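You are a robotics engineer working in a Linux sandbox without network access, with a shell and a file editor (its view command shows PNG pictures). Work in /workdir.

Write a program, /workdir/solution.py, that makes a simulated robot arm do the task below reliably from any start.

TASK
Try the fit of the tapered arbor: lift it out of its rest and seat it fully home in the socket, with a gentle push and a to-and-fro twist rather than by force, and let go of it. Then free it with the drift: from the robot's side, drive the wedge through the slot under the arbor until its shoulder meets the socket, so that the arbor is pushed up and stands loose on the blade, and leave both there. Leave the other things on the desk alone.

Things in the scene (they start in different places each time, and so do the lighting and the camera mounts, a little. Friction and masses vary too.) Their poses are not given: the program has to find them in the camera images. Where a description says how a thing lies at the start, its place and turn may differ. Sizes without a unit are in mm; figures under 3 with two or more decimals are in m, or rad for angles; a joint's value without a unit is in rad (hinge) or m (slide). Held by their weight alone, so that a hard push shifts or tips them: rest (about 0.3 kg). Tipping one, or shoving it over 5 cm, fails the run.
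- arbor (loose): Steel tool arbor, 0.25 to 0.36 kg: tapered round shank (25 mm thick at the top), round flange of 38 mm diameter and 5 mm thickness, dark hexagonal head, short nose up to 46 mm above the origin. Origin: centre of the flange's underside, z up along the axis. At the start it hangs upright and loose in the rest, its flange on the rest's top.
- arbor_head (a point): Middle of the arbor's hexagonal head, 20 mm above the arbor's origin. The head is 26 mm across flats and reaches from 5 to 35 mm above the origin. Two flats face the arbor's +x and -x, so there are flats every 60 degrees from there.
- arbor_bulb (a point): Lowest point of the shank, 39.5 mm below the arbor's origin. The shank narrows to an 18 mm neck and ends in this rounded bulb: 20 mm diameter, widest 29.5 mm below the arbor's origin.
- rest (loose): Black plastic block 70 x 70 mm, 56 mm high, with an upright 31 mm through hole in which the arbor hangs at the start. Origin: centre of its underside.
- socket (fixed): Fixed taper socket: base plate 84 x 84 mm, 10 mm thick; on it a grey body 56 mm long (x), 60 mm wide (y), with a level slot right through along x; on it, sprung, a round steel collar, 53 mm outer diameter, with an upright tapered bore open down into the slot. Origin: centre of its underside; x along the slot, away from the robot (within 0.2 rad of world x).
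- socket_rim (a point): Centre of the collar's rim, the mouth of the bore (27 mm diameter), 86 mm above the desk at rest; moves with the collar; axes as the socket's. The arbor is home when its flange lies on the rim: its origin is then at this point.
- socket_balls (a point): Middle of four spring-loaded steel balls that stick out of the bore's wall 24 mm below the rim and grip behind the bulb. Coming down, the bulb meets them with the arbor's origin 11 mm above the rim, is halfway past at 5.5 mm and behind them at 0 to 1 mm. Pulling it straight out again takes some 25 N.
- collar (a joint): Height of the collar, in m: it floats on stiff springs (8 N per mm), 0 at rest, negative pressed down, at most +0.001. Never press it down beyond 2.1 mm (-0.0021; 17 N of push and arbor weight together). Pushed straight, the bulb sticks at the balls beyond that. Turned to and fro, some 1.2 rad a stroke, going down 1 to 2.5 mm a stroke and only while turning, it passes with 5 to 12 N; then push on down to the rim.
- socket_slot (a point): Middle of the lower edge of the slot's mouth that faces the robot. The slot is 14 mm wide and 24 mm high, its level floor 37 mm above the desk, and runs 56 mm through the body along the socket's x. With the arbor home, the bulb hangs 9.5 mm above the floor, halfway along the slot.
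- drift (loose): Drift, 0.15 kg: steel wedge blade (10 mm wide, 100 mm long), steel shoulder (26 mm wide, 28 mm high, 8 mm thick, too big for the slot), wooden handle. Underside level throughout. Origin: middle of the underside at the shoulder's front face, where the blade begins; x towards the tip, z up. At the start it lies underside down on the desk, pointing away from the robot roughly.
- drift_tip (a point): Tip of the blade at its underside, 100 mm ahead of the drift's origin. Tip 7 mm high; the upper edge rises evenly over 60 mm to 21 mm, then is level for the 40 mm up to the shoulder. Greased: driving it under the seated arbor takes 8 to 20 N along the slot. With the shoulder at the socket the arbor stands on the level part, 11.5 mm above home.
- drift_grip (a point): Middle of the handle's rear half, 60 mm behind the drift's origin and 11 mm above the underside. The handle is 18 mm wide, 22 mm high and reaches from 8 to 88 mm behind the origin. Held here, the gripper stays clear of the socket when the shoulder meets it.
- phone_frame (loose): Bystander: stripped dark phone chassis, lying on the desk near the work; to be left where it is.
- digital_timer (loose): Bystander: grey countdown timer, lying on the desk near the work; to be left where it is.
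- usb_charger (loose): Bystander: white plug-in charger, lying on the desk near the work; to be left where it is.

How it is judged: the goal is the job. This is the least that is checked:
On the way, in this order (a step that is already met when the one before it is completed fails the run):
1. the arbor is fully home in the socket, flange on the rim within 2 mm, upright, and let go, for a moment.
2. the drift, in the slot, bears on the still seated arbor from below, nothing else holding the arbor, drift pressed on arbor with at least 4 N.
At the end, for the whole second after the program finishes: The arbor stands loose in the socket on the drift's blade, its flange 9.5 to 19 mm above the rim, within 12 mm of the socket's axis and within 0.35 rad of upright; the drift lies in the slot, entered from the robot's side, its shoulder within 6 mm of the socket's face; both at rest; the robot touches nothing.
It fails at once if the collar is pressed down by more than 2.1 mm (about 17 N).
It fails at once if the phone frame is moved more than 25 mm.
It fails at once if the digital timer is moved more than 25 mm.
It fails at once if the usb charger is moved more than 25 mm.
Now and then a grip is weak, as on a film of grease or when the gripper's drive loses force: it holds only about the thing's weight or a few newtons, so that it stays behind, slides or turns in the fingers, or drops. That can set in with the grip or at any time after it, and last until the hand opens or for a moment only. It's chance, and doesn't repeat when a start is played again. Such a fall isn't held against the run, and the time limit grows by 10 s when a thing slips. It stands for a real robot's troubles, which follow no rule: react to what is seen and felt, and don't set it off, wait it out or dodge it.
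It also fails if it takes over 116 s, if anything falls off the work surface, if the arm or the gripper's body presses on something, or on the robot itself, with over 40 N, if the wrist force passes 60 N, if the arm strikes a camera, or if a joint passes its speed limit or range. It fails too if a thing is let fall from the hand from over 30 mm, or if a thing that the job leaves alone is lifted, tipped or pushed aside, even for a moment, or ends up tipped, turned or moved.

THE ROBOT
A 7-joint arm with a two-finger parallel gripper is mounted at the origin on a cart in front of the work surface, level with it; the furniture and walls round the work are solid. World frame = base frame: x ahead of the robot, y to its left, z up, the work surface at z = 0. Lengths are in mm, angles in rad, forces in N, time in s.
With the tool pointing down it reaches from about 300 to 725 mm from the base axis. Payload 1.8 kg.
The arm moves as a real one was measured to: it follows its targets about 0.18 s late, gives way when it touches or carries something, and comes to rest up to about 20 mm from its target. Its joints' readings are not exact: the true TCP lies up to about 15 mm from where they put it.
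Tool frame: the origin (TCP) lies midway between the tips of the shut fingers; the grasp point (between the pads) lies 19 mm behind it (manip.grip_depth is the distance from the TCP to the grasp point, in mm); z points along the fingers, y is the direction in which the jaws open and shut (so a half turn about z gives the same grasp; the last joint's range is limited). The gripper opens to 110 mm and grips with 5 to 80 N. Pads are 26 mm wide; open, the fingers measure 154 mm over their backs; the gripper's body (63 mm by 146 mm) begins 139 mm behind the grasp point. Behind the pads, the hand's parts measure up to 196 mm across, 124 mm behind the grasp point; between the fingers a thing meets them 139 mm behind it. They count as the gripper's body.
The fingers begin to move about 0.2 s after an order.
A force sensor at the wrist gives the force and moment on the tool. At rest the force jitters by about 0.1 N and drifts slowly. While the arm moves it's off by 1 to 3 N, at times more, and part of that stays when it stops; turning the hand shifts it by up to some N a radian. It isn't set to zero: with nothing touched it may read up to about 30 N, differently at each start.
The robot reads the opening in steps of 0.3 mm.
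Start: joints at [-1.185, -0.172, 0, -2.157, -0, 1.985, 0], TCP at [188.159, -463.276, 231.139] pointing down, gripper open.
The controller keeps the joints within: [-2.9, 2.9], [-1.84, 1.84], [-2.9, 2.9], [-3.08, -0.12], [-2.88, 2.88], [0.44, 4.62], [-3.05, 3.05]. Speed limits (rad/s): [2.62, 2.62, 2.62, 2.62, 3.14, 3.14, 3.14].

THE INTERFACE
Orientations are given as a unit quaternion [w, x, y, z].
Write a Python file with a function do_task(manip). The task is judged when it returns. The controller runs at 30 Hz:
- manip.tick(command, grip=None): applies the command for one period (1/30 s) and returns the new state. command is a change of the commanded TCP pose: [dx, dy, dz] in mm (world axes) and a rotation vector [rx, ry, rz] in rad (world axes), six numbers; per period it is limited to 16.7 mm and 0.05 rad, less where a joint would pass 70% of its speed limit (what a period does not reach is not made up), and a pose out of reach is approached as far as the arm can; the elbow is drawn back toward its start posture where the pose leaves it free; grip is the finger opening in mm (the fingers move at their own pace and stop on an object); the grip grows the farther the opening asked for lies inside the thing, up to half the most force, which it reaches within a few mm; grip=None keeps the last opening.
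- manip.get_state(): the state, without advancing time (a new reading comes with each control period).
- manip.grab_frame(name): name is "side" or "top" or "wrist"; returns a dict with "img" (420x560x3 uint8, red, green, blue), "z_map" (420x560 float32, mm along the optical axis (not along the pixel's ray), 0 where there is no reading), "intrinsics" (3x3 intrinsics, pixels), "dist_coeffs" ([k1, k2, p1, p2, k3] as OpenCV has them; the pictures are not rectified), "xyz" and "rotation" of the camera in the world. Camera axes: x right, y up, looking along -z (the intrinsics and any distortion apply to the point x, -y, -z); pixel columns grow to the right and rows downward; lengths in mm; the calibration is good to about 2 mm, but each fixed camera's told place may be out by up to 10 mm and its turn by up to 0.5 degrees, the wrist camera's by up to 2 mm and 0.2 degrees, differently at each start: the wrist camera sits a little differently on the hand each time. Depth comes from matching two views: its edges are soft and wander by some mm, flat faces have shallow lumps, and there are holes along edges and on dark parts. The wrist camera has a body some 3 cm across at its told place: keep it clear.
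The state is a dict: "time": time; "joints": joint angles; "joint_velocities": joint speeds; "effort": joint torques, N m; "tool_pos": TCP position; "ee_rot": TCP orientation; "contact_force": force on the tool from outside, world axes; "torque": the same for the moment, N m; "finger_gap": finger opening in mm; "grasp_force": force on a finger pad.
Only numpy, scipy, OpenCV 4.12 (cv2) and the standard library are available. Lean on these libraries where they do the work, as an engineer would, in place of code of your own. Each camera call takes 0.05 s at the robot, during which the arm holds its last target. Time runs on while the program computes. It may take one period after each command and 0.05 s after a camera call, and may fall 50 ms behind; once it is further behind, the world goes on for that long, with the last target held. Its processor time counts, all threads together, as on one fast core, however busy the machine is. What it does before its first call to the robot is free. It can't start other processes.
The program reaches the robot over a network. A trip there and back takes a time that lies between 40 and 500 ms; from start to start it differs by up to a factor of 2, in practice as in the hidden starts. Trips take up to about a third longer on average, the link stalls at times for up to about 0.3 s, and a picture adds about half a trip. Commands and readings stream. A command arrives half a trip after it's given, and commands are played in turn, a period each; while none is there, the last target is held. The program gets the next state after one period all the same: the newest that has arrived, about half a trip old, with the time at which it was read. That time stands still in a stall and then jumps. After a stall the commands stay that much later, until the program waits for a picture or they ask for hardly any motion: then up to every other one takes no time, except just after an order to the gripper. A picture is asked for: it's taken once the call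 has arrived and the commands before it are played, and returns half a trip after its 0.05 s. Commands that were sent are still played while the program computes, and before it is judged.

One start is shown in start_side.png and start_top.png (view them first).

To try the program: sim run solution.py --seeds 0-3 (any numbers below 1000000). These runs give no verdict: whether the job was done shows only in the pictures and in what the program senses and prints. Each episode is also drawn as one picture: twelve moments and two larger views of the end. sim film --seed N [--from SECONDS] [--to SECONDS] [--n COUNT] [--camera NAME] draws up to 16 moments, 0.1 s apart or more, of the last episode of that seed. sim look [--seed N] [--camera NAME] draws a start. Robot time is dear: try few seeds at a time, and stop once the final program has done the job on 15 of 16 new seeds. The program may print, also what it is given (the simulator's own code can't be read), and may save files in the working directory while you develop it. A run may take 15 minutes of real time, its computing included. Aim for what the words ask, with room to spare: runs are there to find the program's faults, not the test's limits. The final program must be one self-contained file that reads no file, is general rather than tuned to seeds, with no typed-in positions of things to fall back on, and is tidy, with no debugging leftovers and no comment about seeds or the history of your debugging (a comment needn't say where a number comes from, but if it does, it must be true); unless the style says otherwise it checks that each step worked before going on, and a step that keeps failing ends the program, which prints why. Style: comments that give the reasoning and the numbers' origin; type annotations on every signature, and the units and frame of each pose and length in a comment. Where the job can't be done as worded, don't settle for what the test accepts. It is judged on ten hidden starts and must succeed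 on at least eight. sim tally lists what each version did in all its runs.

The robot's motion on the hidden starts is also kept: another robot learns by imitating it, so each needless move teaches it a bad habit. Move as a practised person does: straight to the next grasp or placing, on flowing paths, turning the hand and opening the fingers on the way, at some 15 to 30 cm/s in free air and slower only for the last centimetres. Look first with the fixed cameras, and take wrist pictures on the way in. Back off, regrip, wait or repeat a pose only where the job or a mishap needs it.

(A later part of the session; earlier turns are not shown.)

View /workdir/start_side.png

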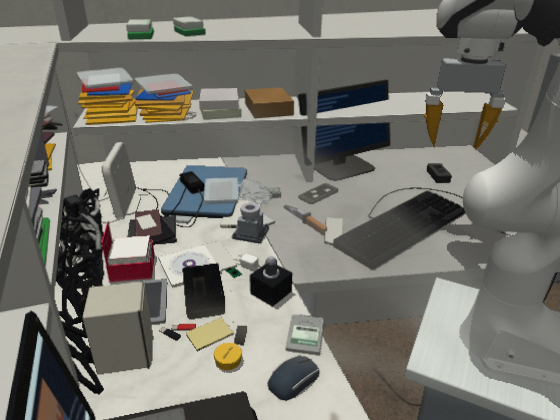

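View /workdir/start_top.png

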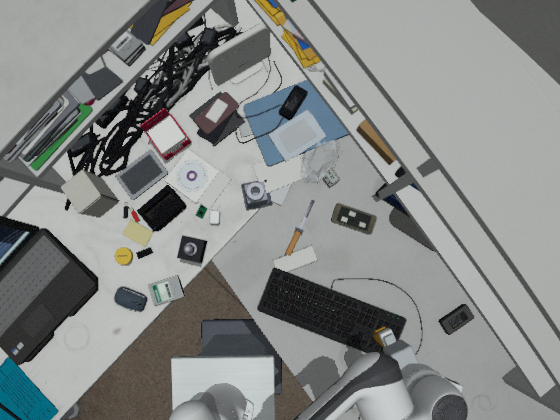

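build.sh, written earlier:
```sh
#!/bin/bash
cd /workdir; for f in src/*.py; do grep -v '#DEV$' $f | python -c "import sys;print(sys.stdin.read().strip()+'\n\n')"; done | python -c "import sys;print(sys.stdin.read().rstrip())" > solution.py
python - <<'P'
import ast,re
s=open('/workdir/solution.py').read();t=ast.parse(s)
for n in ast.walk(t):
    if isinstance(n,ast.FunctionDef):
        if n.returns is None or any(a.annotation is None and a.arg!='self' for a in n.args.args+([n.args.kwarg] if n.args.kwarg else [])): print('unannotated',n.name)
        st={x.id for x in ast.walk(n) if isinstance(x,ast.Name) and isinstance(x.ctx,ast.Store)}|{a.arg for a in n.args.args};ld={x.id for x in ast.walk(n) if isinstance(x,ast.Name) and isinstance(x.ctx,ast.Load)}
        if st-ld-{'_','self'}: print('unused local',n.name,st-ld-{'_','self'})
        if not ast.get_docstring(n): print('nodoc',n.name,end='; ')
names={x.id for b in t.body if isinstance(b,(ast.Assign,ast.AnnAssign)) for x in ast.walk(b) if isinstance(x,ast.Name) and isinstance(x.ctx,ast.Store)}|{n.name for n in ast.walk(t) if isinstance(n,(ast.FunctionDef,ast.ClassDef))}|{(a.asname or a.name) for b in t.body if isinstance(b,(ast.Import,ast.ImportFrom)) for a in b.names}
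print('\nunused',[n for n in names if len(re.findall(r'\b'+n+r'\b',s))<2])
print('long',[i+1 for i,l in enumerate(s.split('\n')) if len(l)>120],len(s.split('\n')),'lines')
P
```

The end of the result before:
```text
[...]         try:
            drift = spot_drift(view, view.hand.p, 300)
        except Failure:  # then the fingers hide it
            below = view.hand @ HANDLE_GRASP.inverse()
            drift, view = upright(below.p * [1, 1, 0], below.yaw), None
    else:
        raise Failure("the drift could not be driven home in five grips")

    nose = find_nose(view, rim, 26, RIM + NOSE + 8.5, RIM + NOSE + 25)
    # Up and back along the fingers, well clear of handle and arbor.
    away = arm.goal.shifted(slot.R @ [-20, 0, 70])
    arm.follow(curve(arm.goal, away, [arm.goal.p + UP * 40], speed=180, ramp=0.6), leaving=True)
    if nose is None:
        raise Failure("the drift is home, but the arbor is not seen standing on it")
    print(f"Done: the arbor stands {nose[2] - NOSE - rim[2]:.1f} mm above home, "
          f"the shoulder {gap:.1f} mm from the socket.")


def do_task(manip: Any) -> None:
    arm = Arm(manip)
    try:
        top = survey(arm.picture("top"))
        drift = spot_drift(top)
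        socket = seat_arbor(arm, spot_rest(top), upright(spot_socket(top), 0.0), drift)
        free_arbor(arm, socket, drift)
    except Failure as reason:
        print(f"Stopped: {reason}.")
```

```bash
cd /workdir && python - <<'E'
def sub(fn, old, new):
    s=open(fn).read(); assert s.count(old)==1,(fn,old[:50],s.count(old)); open(fn,'w').write(s.replace(old,new))
a,b,c,d='src/a_head.py','src/b_arm.py','src/c_see.py','src/d_task.py'
sub(a,'''def turn(rotvec: Any) -> Array:
''','''def turn(rotvec: Any) -> Array:
    """Rotation matrix of a rotation vector (rad)."""
''')
sub(a,'''def from_quaternion(wxyz: Array) -> Array:
''','''def from_quaternion(wxyz: Array) -> Array:
    """Rotation matrix of a quaternion as the robot gives it."""
''')
sub(a,'''other: Pose) -> Pose:
        return Pose(self.p + self.R @''','''other: Pose) -> Pose:
        """The pose other, given in this pose's own frame, in the parent frame."""
        return Pose(self.p + self.R @''')
sub(a,'''inverse(self) -> Pose:
''','''inverse(self) -> Pose:
        """The parent frame's pose in this pose's own frame."""
''')
sub(b,'''state: dict) -> None:
        self.state = state''','''state: dict) -> None:
        """Keep a new state, and the TCP's pose (base frame) that its corrected joint angles give."""
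        self.state = state''')
sub(b,'''pose: Pose) -> Pose:
        return Pose(pose.p - UP''','''pose: Pose) -> Pose:
        """A pose of the corrected readings' frame in the world."""
        return Pose(pose.p - UP''')
sub(b,'''camera: str) -> dict:
''','''camera: str) -> dict:
        """A camera's frame; waiting for it also times the link and renews the force's zero."""
''')
sub(b,'''TO_MM = np.array([1000.0, 1000, 1000, 1, 1, 1])
''','''TO_MM = np.array([1000.0, 1000, 1000, 1, 1, 1])  # from m and rad to mm and rad
''')
sub(b,'''JOINT_STEPS = 0.62 * DT * np.repeat([2.62, 3.14], [4, 3])  # rad a period, under its 70% of the speed limits''',
      '''JOINT_STEPS = 0.62 * DT * np.repeat([2.62, 3.14], [4, 3])  # rad a period: it allows 70% of the speed limits''')
sub(c,'count, labels, stats, _ =','_, labels, stats, _ =')
sub(c,'''        misfit = np.where(covered > 0.7 * window.sum(), (squares - 2 * products + models) / np.maximum(covered, 1), np.inf)
''','''        misfit = (squares - 2 * products + models) / np.maximum(covered, 1)
        misfit[covered <= 0.7 * window.sum()] = np.inf
''')
sub(c,'''        # The head hides the far side of the flange and of its own foot.
''','''        """The edges (arbor frame) at a world pose without the far side of flange and foot, which the head hides."""
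''')
sub(c,'''    def drooped(angle: float) -> Pose:
''','''    def drooped(angle: float) -> Pose:
        """The drift's world pose with its tip swung down by angle (rad)."""
''')
sub(c,'''tolerance: float) -> tuple[Array, Array]:
''','''tolerance: float) -> tuple[Array, Array]:
        """Drift x and height over the blade (mm) of the points within tolerance (mm) of it, at a world pose."""
''')
sub(d,'''heading: float) -> Pose:
        return upright(rim''','''heading: float) -> Pose:
        """The TCP's world pose that puts the arbor above_home (mm) at a heading (rad)."""
        return upright(rim''')
sub(d,'''    recent: deque[float] = deque(maxlen=10)
    yaw, spin = arm.goal.yaw, 0.0
''','''    recent: deque[float] = deque(maxlen=10)  # mm, the heights of the last third of a second
    yaw, spin = arm.goal.yaw, 0.0  # rad, and rad a period
''')
sub(d,'''        if count >= 2 and before''','''        # Good strokes gain 1 to 2.5 mm; after a poor one the push is raised, staying under the 12 N.
        if count >= 2 and before''')
sub(d,'''        # Of the two headings along the arbor, the one nearer the hand's own.
''','''        """The TCP's world pose at the arbor (world pose), with the heading along it that is nearer the hand's."""
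''')
sub(d,'''**pace: Any) -> bool:
''','''**pace: Any) -> bool:
        """Take the arbor to a world pose by way of world points (mm); False if it is lost."""
''')
sub(d,'''        # From farther off the handle's sides would show, or a finger would brush it on the way down.
''','''        """Whether the TCP (world pose) is near enough to measure the handle and go down without brushing it."""
''')
sub(d,'''    def hand(tip: Pose) -> Pose:
''','''    def hand(tip: Pose) -> Pose:
        """The TCP's world pose for a pose of the tip in the slot's frame."""
''')
sub(d,'''        # Once inside, the blade is let down on to the floor, which it needs for its full height.
''','''        """The tip's pose (slot frame) at the depth x (mm): once inside, the blade is let down on to the floor."""
''')
sub(d,'''    speed, push, stuck, home = 0.0, 0.0, 0.0, False
    depths: deque[float] = deque(maxlen=10)
''','''    speed, push, stuck = 0.0, 0.0, 0.0  # mm/s, N, s
    depths: deque[float] = deque(maxlen=10)  # mm, the tip's depths of the last third of a second
''')
sub(d,'''        if inside:
            push = float''','''        if inside:  # 26 N is enough for the 8 to 20 N of the task's description
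            push = float''')
sub(d,'''# The tool's pose in the drift's frame. Leaning 0.2 rad and holding the handle's middle brings both
# tip and slot into the wrist picture; the fingers clear the desk by 4 mm and the socket by 30 mm.
LEAN = 0.2  # rad; at twice that, low over the desk, the wrist would reach its singular pose
''','''LEAN = 0.2  # rad, of the hand on the handle; at twice that, low over the desk, the wrist is singular
# The tool's pose in the drift's frame. Leaning, and holding the handle's middle, brings both tip
# and slot into the wrist picture; the fingers clear the desk by 4 mm and the socket by 30 mm.
''')
sub(d,'DRIFT_WEIGHT = 1.5  # N',"DRIFT_WEIGHT = 1.5  # N, from the task's description")
sub(d,'''def do_task(manip: Any) -> None:
''','''def do_task(manip: Any) -> None:
    """Find the things with the top camera, seat the arbor, then free it with the drift."""
''')
sub(d,'''    """Come over the upright arbor, whose nose is near a world position (mm), and measure its world pose."""
''','''    """Come over the upright arbor and measure its world pose; its nose and via are world points (mm)."""
''')
sub(d,'''    """Take the open hand down to a world pose, finishing slowly; it stops if a finger lands on something."""''',
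'''    """Take the hand, open by opening (mm), down to a world pose; it stops if a finger lands on something."""''')
E
dev/build.sh; sim run solution.py --seeds 100-103
```

```text
nodoc __init__; nodoc __init__; nodoc lost; nodoc lost; nodoc fading_over_rest; 
unused ['__matmul__', 'do_task', 'annotations']
long [] 1308 lines
seed 100: ran (30.51 s, 0.39 s of it while the program computed)
  peaks (forces smoothed over 0.04 s; joint_speed as a share of its limit): {'wrist_N': 15.39, 'joint_speed': 0.46}
  printed:
    Done: the arbor stands 10.4 mm above home, the shoulder 0.4 mm from the socket.
seed 101: ran (31.67 s, 0.38 s of it while the program computed)
  peaks (forces smoothed over 0.04 s; joint_speed as a share of its limit): {'wrist_N': 18.4, 'joint_speed': 0.44}
  printed:
    Done: the arbor stands 10.7 mm above home, the shoulder 0.3 mm from the socket.
seed 102: ran (33.71 s, 0.24 s of it while the program computed)
  peaks (forces smoothed over 0.04 s; joint_speed as a share of its limit): {'wrist_N': 18.44, 'joint_speed': 0.41}
  printed:
    The arbor needs a new grip.
    Done: the arbor stands 11.2 mm above home, the shoulder 1.0 mm from the socket.
seed 103: ran (31.79 s, 0.37 s of it while the program computed)
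  peaks (forces smoothed over 0.04 s; joint_speed as a share of its limit): {'wrist_N': 18.04, 'joint_speed': 0.4}
  printed:
    Done: the arbor stands 11.7 mm above home, the shoulder 1.4 mm from the socket.
seed 100 drawn, picture: /workdir/pics/film_50_100.png
seed 101 drawn, picture: /workdir/pics/film_50_101.png
seed 102 drawn, picture: /workdir/pics/film_50_102.png
seed 103 drawn, picture: /workdir/pics/film_50_103.png
4 run
```

View /workdir/pics/film_50_102.png

```bash
cd /workdir && sim film --seed 102 --from 4 --to 12 --n 16 --camera wrist; sim film --seed 100 --from 24 --to 30.5 --n 16 --camera side
```

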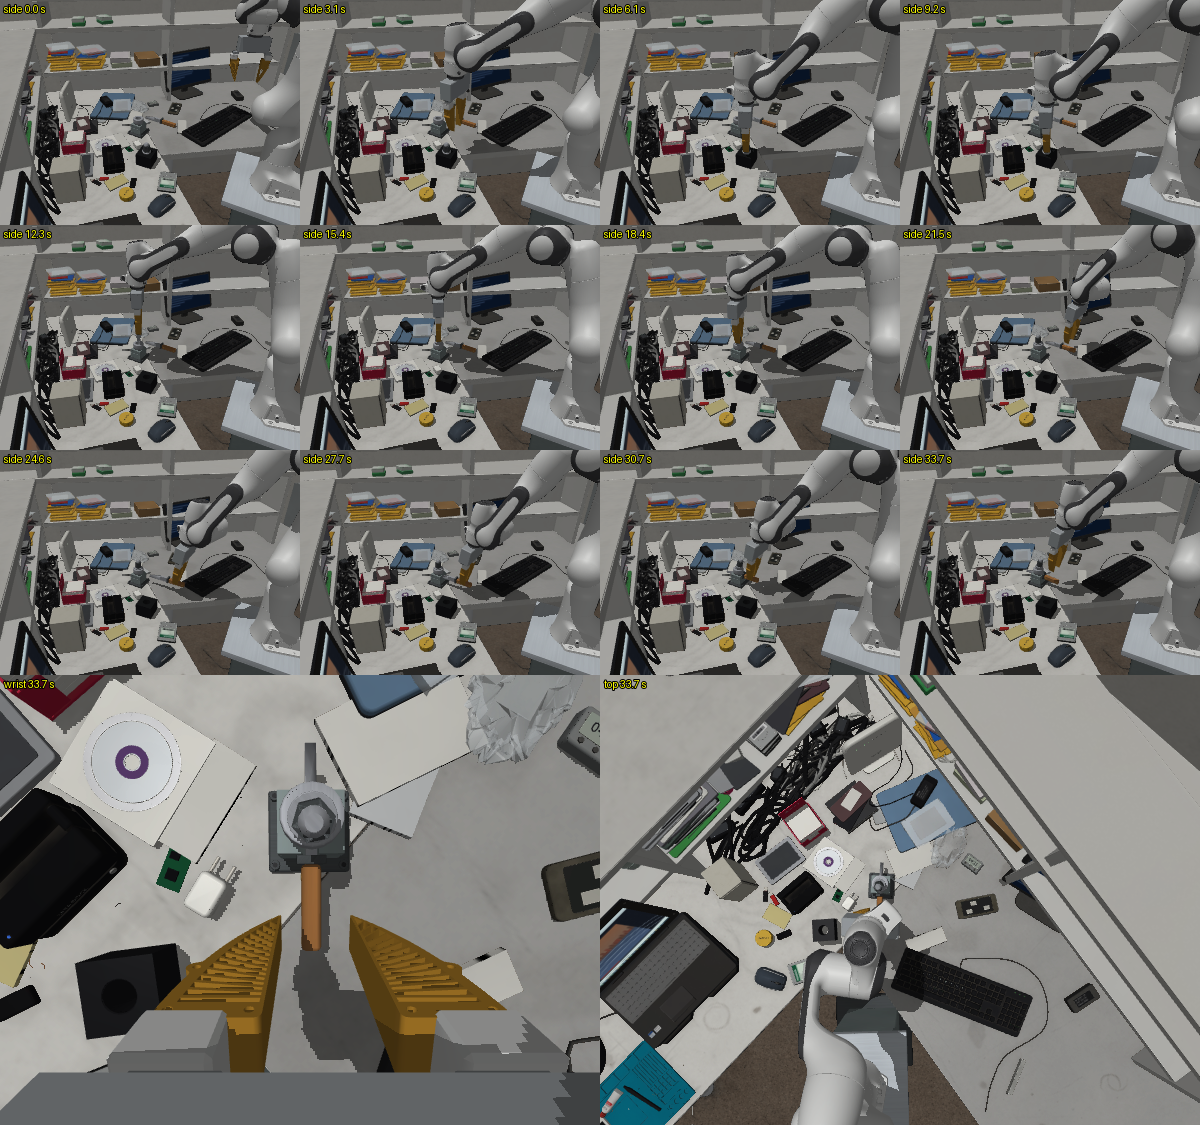

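```text
picture: /workdir/pics/part_2_102.png
picture: /workdir/pics/part_3_100.png
```

View /workdir/pics/part_2_102.png

```bash
cd /workdir && sim run solution.py --seeds 104-107
```

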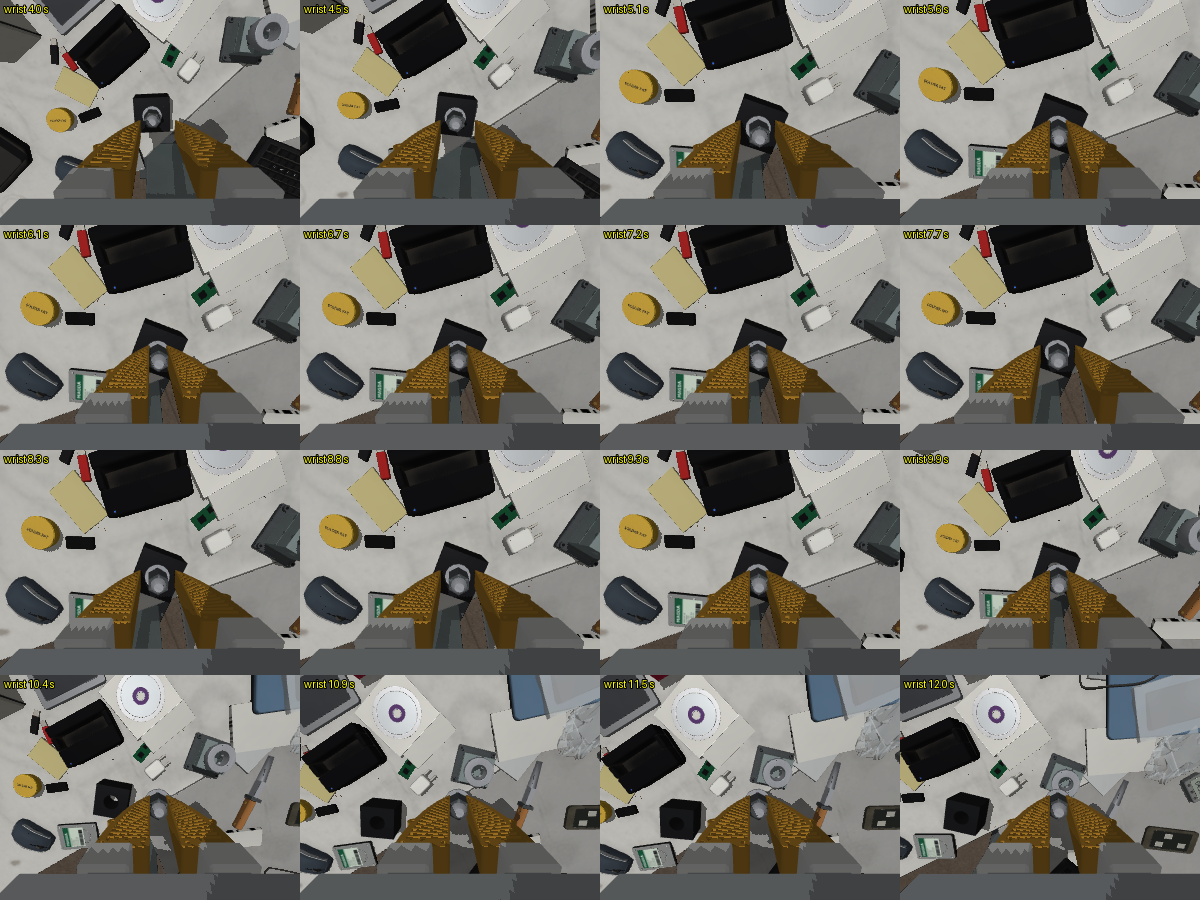

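```text
seed 104: ran (31.31 s, 0.38 s of it while the program computed)
  peaks (forces smoothed over 0.04 s; joint_speed as a share of its limit): {'wrist_N': 20.16, 'joint_speed': 0.43}
  printed:
    Done: the arbor stands 11.1 mm above home, the shoulder 0.4 mm from the socket.
seed 105: ran (30.7 s, 0.38 s of it while the program computed)
  peaks (forces smoothed over 0.04 s; joint_speed as a share of its limit): {'wrist_N': 18.17, 'joint_speed': 0.4}
  printed:
    Done: the arbor stands 11.1 mm above home, the shoulder 0.4 mm from the socket.
seed 106: ran (31.01 s, 0.35 s of it while the program computed)
  peaks (forces smoothed over 0.04 s; joint_speed as a share of its limit): {'wrist_N': 17.35, 'joint_speed': 0.4}
  printed:
    Done: the arbor stands 10.6 mm above home, the shoulder 0.6 mm from the socket.
seed 107: ran (31.12 s, 0.44 s of it while the program computed)
  peaks (forces smoothed over 0.04 s; joint_speed as a share of its limit): {'wrist_N': 18.14, 'joint_speed': 0.51}
  printed:
    Done: the arbor stands 11.5 mm above home, the shoulder 1.9 mm from the socket.
seed 104 drawn, picture: /workdir/pics/film_54_104.png
seed 105 drawn, picture: /workdir/pics/film_54_105.png
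seed 106 drawn, picture: /workdir/pics/film_54_106.png
seed 107 drawn, picture: /workdir/pics/film_54_107.png
4 run
```

```bash
cd /workdir && sim run solution.py --seeds 108-111
```

```text
seed 108: ran (30.44 s, 0.33 s of it while the program computed)
  peaks (forces smoothed over 0.04 s; joint_speed as a share of its limit): {'wrist_N': 17.68, 'joint_speed': 0.4}
  printed:
    Done: the arbor stands 12.1 mm above home, the shoulder 1.8 mm from the socket.
seed 109: ran (32.06 s, 0.37 s of it while the program computed)
  peaks (forces smoothed over 0.04 s; joint_speed as a share of its limit): {'wrist_N': 21.76, 'joint_speed': 0.45}
  printed:
    Done: the arbor stands 11.1 mm above home, the shoulder 0.4 mm from the socket.
seed 110: ran (31.27 s, 0.27 s of it while the program computed)
  peaks (forces smoothed over 0.04 s; joint_speed as a share of its limit): {'wrist_N': 18.91, 'joint_speed': 0.46}
  printed:
    Done: the arbor stands 10.8 mm above home, the shoulder 0.6 mm from the socket.
seed 111: ran (35.78 s, 0.33 s of it while the program computed)
  peaks (forces smoothed over 0.04 s; joint_speed as a share of its limit): {'wrist_N': 18.46, 'joint_speed': 0.4}
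  printed:
    The arbor needs a new grip.
    Done: the arbor stands 11.4 mm above home, the shoulder 1.3 mm from the socket.
seed 108 drawn, picture: /workdir/pics/film_58_108.png
seed 109 drawn, picture: /workdir/pics/film_58_109.png
seed 110 drawn, picture: /workdir/pics/film_58_110.png
seed 111 drawn, picture: /workdir/pics/film_58_111.png
4 run
```

```bash
cd /workdir && sim run solution.py --seeds 112-115; python - <<'E'
import cv2,glob,numpy as np,re
fs=sorted((f for f in glob.glob('pics/film_*_1[01][0-9].png')),key=lambda f:int(re.findall(r'_(\d+)\.png',f)[0]))
ims=[]
for f in fs:
    im=cv2.imread(f)[675:,:600][20:380,100:520].copy();cv2.putText(im,f[-7:-4],(5,25),0,.8,(0,0,255),2);ims.append(im)
print(len(ims));cv2.imwrite('pics/m.png',np.vstack([np.hstack(ims[i:i+4]) for i in range(0,16,4)]))
E
```

View /workdir/pics/m.png

```text
seed 112: ran (37.93 s, 0.44 s of it while the program computed)
  peaks (forces smoothed over 0.04 s; joint_speed as a share of its limit): {'wrist_N': 17.97, 'joint_speed': 0.4}
  printed:
    The drift is slipping in the fingers.
    The drift needs a new grip.
    Done: the arbor stands 11.1 mm above home, the shoulder 0.3 mm from the socket.
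seed 113: ran (30.12 s, 0.4 s of it while the program computed)
  peaks (forces smoothed over 0.04 s; joint_speed as a share of its limit): {'wrist_N': 18.76, 'joint_speed': 0.4}
  printed:
    Done: the arbor stands 11.8 mm above home, the shoulder 1.2 mm from the socket.
seed 114: ran (32.62 s, 0.39 s of it while the program computed)
  peaks (forces smoothed over 0.04 s; joint_speed as a share of its limit): {'wrist_N': 19.32, 'joint_speed': 0.5}
  printed:
    Done: the arbor stands 11.9 mm above home, the shoulder 1.4 mm from the socket.
seed 115: ran (31.82 s, 0.45 s of it while the program computed)
  peaks (forces smoothed over 0.04 s; joint_speed as a share of its limit): {'wrist_N': 20.62, 'joint_speed': 0.4}
  printed:
    Done: the arbor stands 11.4 mm above home, the shoulder 0.6 mm from the socket.
seed 112 drawn, picture: /workdir/pics/film_62_112.png
seed 113 drawn, picture: /workdir/pics/film_62_113.png
seed 114 drawn, picture: /workdir/pics/film_62_114.png
seed 115 drawn, picture: /workdir/pics/film_62_115.png
4 run
16
```

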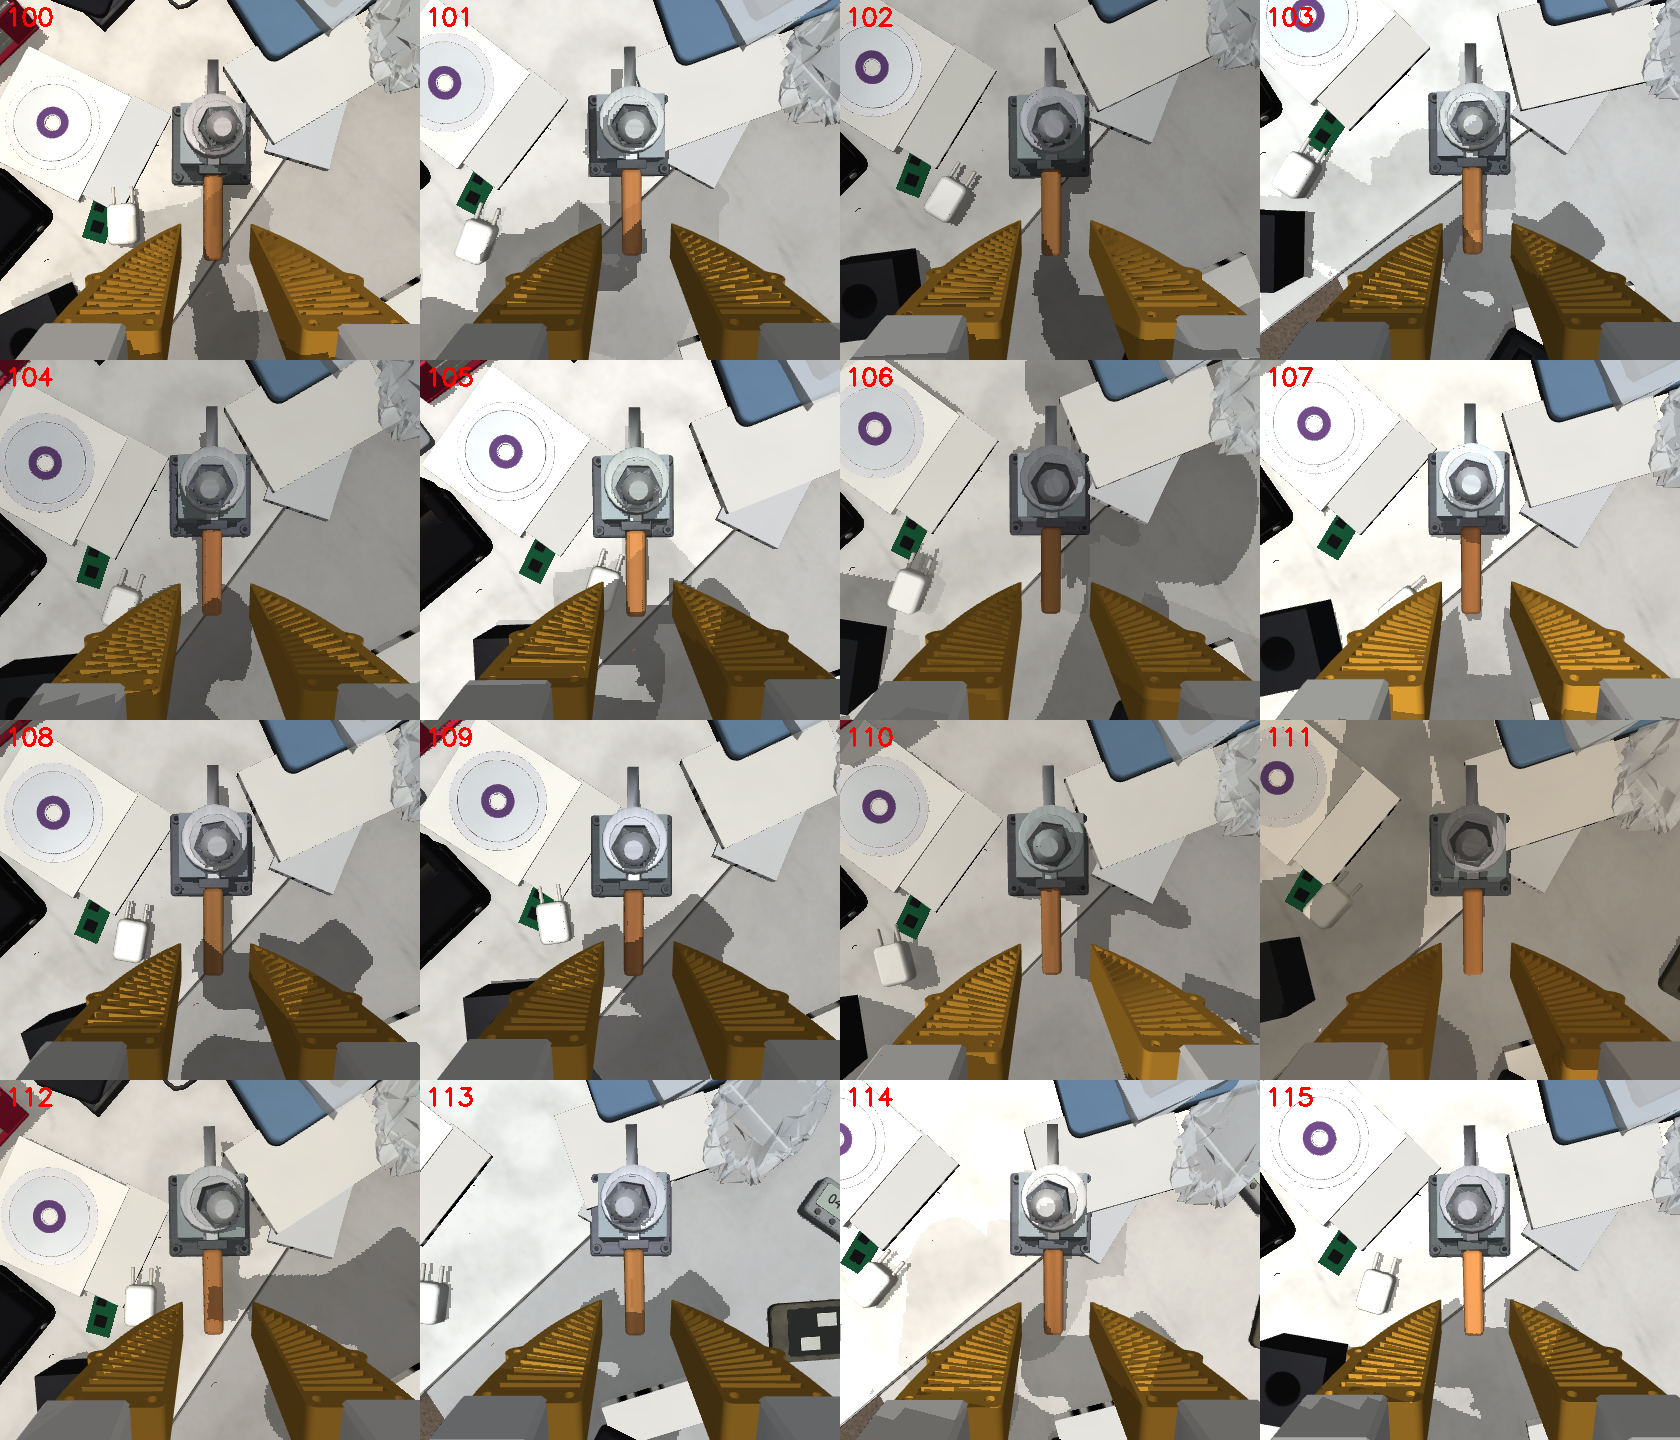

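```bash
cd /workdir && sim film --seed 105 --from 0 --to 30.6 --n 16 --camera wrist; sim film --seed 111 --from 4 --to 22 --n 16 --camera wrist; sim tally | tail -30; grep -nE "seed|DEV|debug" solution.py; rm -rf src_bak
```

```text
picture: /workdir/pics/part_4_105.png
picture: /workdir/pics/part_5_111.png
versions 1-5: 10 runs
version 6, dev/run.py: 6 runs, on seeds 5-10; peak wrist force 20 N, highest fall 0 mm, largest shift of a thing to be left alone 0 mm
version 7, dev/run.py: 4 runs, on seeds 11-14; peak wrist force 17 N, highest fall 73 mm, largest shift of a thing to be left alone 1 mm
version 8, dev/run.py: 3 runs, on seeds 11-13; peak wrist force 20 N, highest fall 84 mm, largest shift of a thing to be left alone 8 mm
version 9, dev/run.py: 4 runs, on seeds 15-18; peak wrist force 19 N, highest fall 0 mm, largest shift of a thing to be left alone 0 mm
version 10, dev/run.py: 4 runs, on seeds 19-22; peak wrist force 34 N, highest fall 6 mm, largest shift of a thing to be left alone 0 mm
version 11, dev/run.py: 4 runs, on seeds 23-26; peak wrist force 19 N, highest fall 0 mm, largest shift of a thing to be left alone 0 mm
version 12, dev/run.py: 3 runs, on seeds 27-29; peak wrist force 17 N, highest fall 0 mm, largest shift of a thing to be left alone 0 mm
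version 13, dev/run.py: 4 runs, on seeds 30-33; peak wrist force 21 N, highest fall 20 mm, largest shift of a thing to be left alone 0 mm
version 14, dev/run.py: 2 runs, on seeds 34-35; peak wrist force 18 N, highest fall 9 mm, largest shift of a thing to be left alone 10 mm
version 15, dev/run.py: 1 runs, on seeds 36; peak wrist force 16 N, highest fall 0 mm, largest shift of a thing to be left alone 0 mm
version 16, dev/run.py: 1 runs, on seeds 37; peak wrist force 15 N, highest fall 0 mm, largest shift of a thing to be left alone 0 mm
version 17, solution.py as it stands: 16 runs, on seeds 100-115; peak wrist force 22 N, highest fall 0 mm, largest shift of a thing to be left alone 0 mm
```

View /workdir/pics/part_5_111.png

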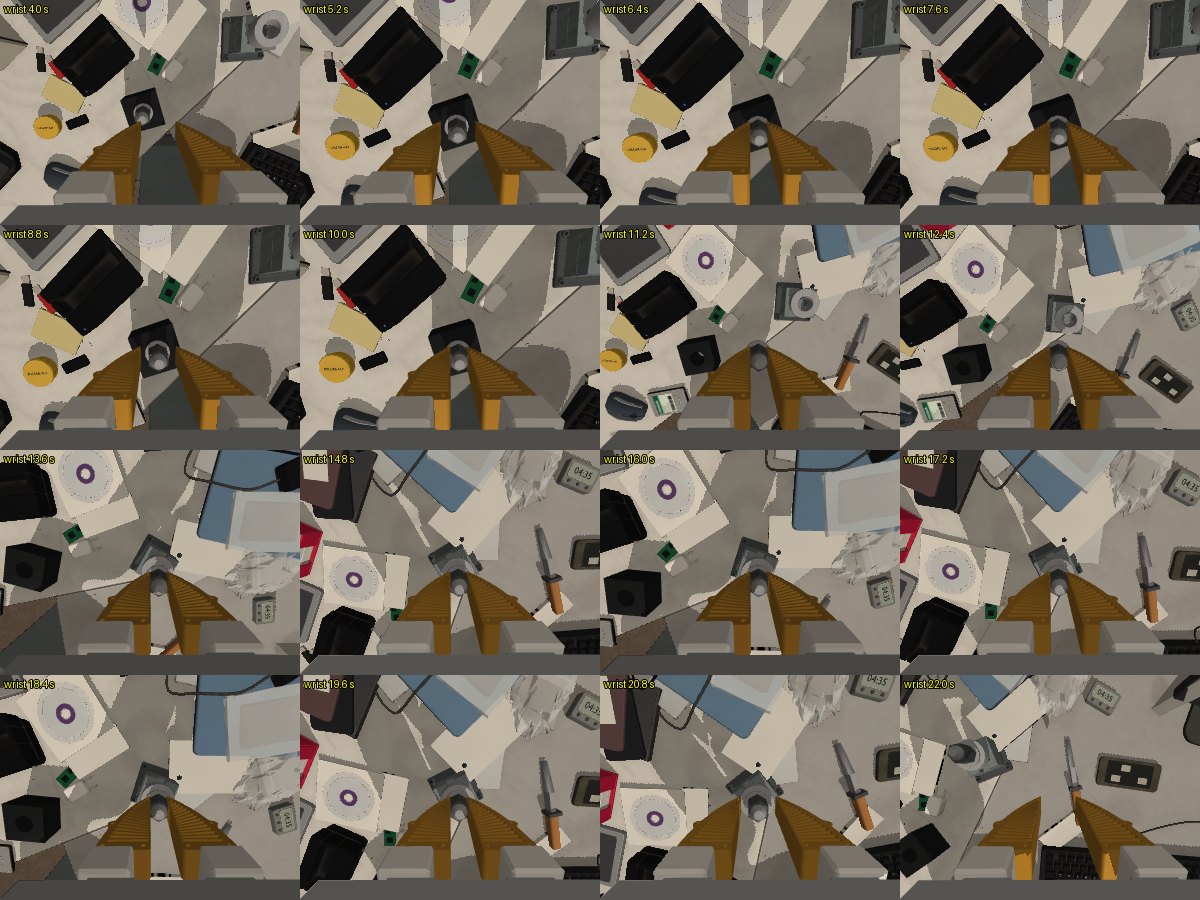

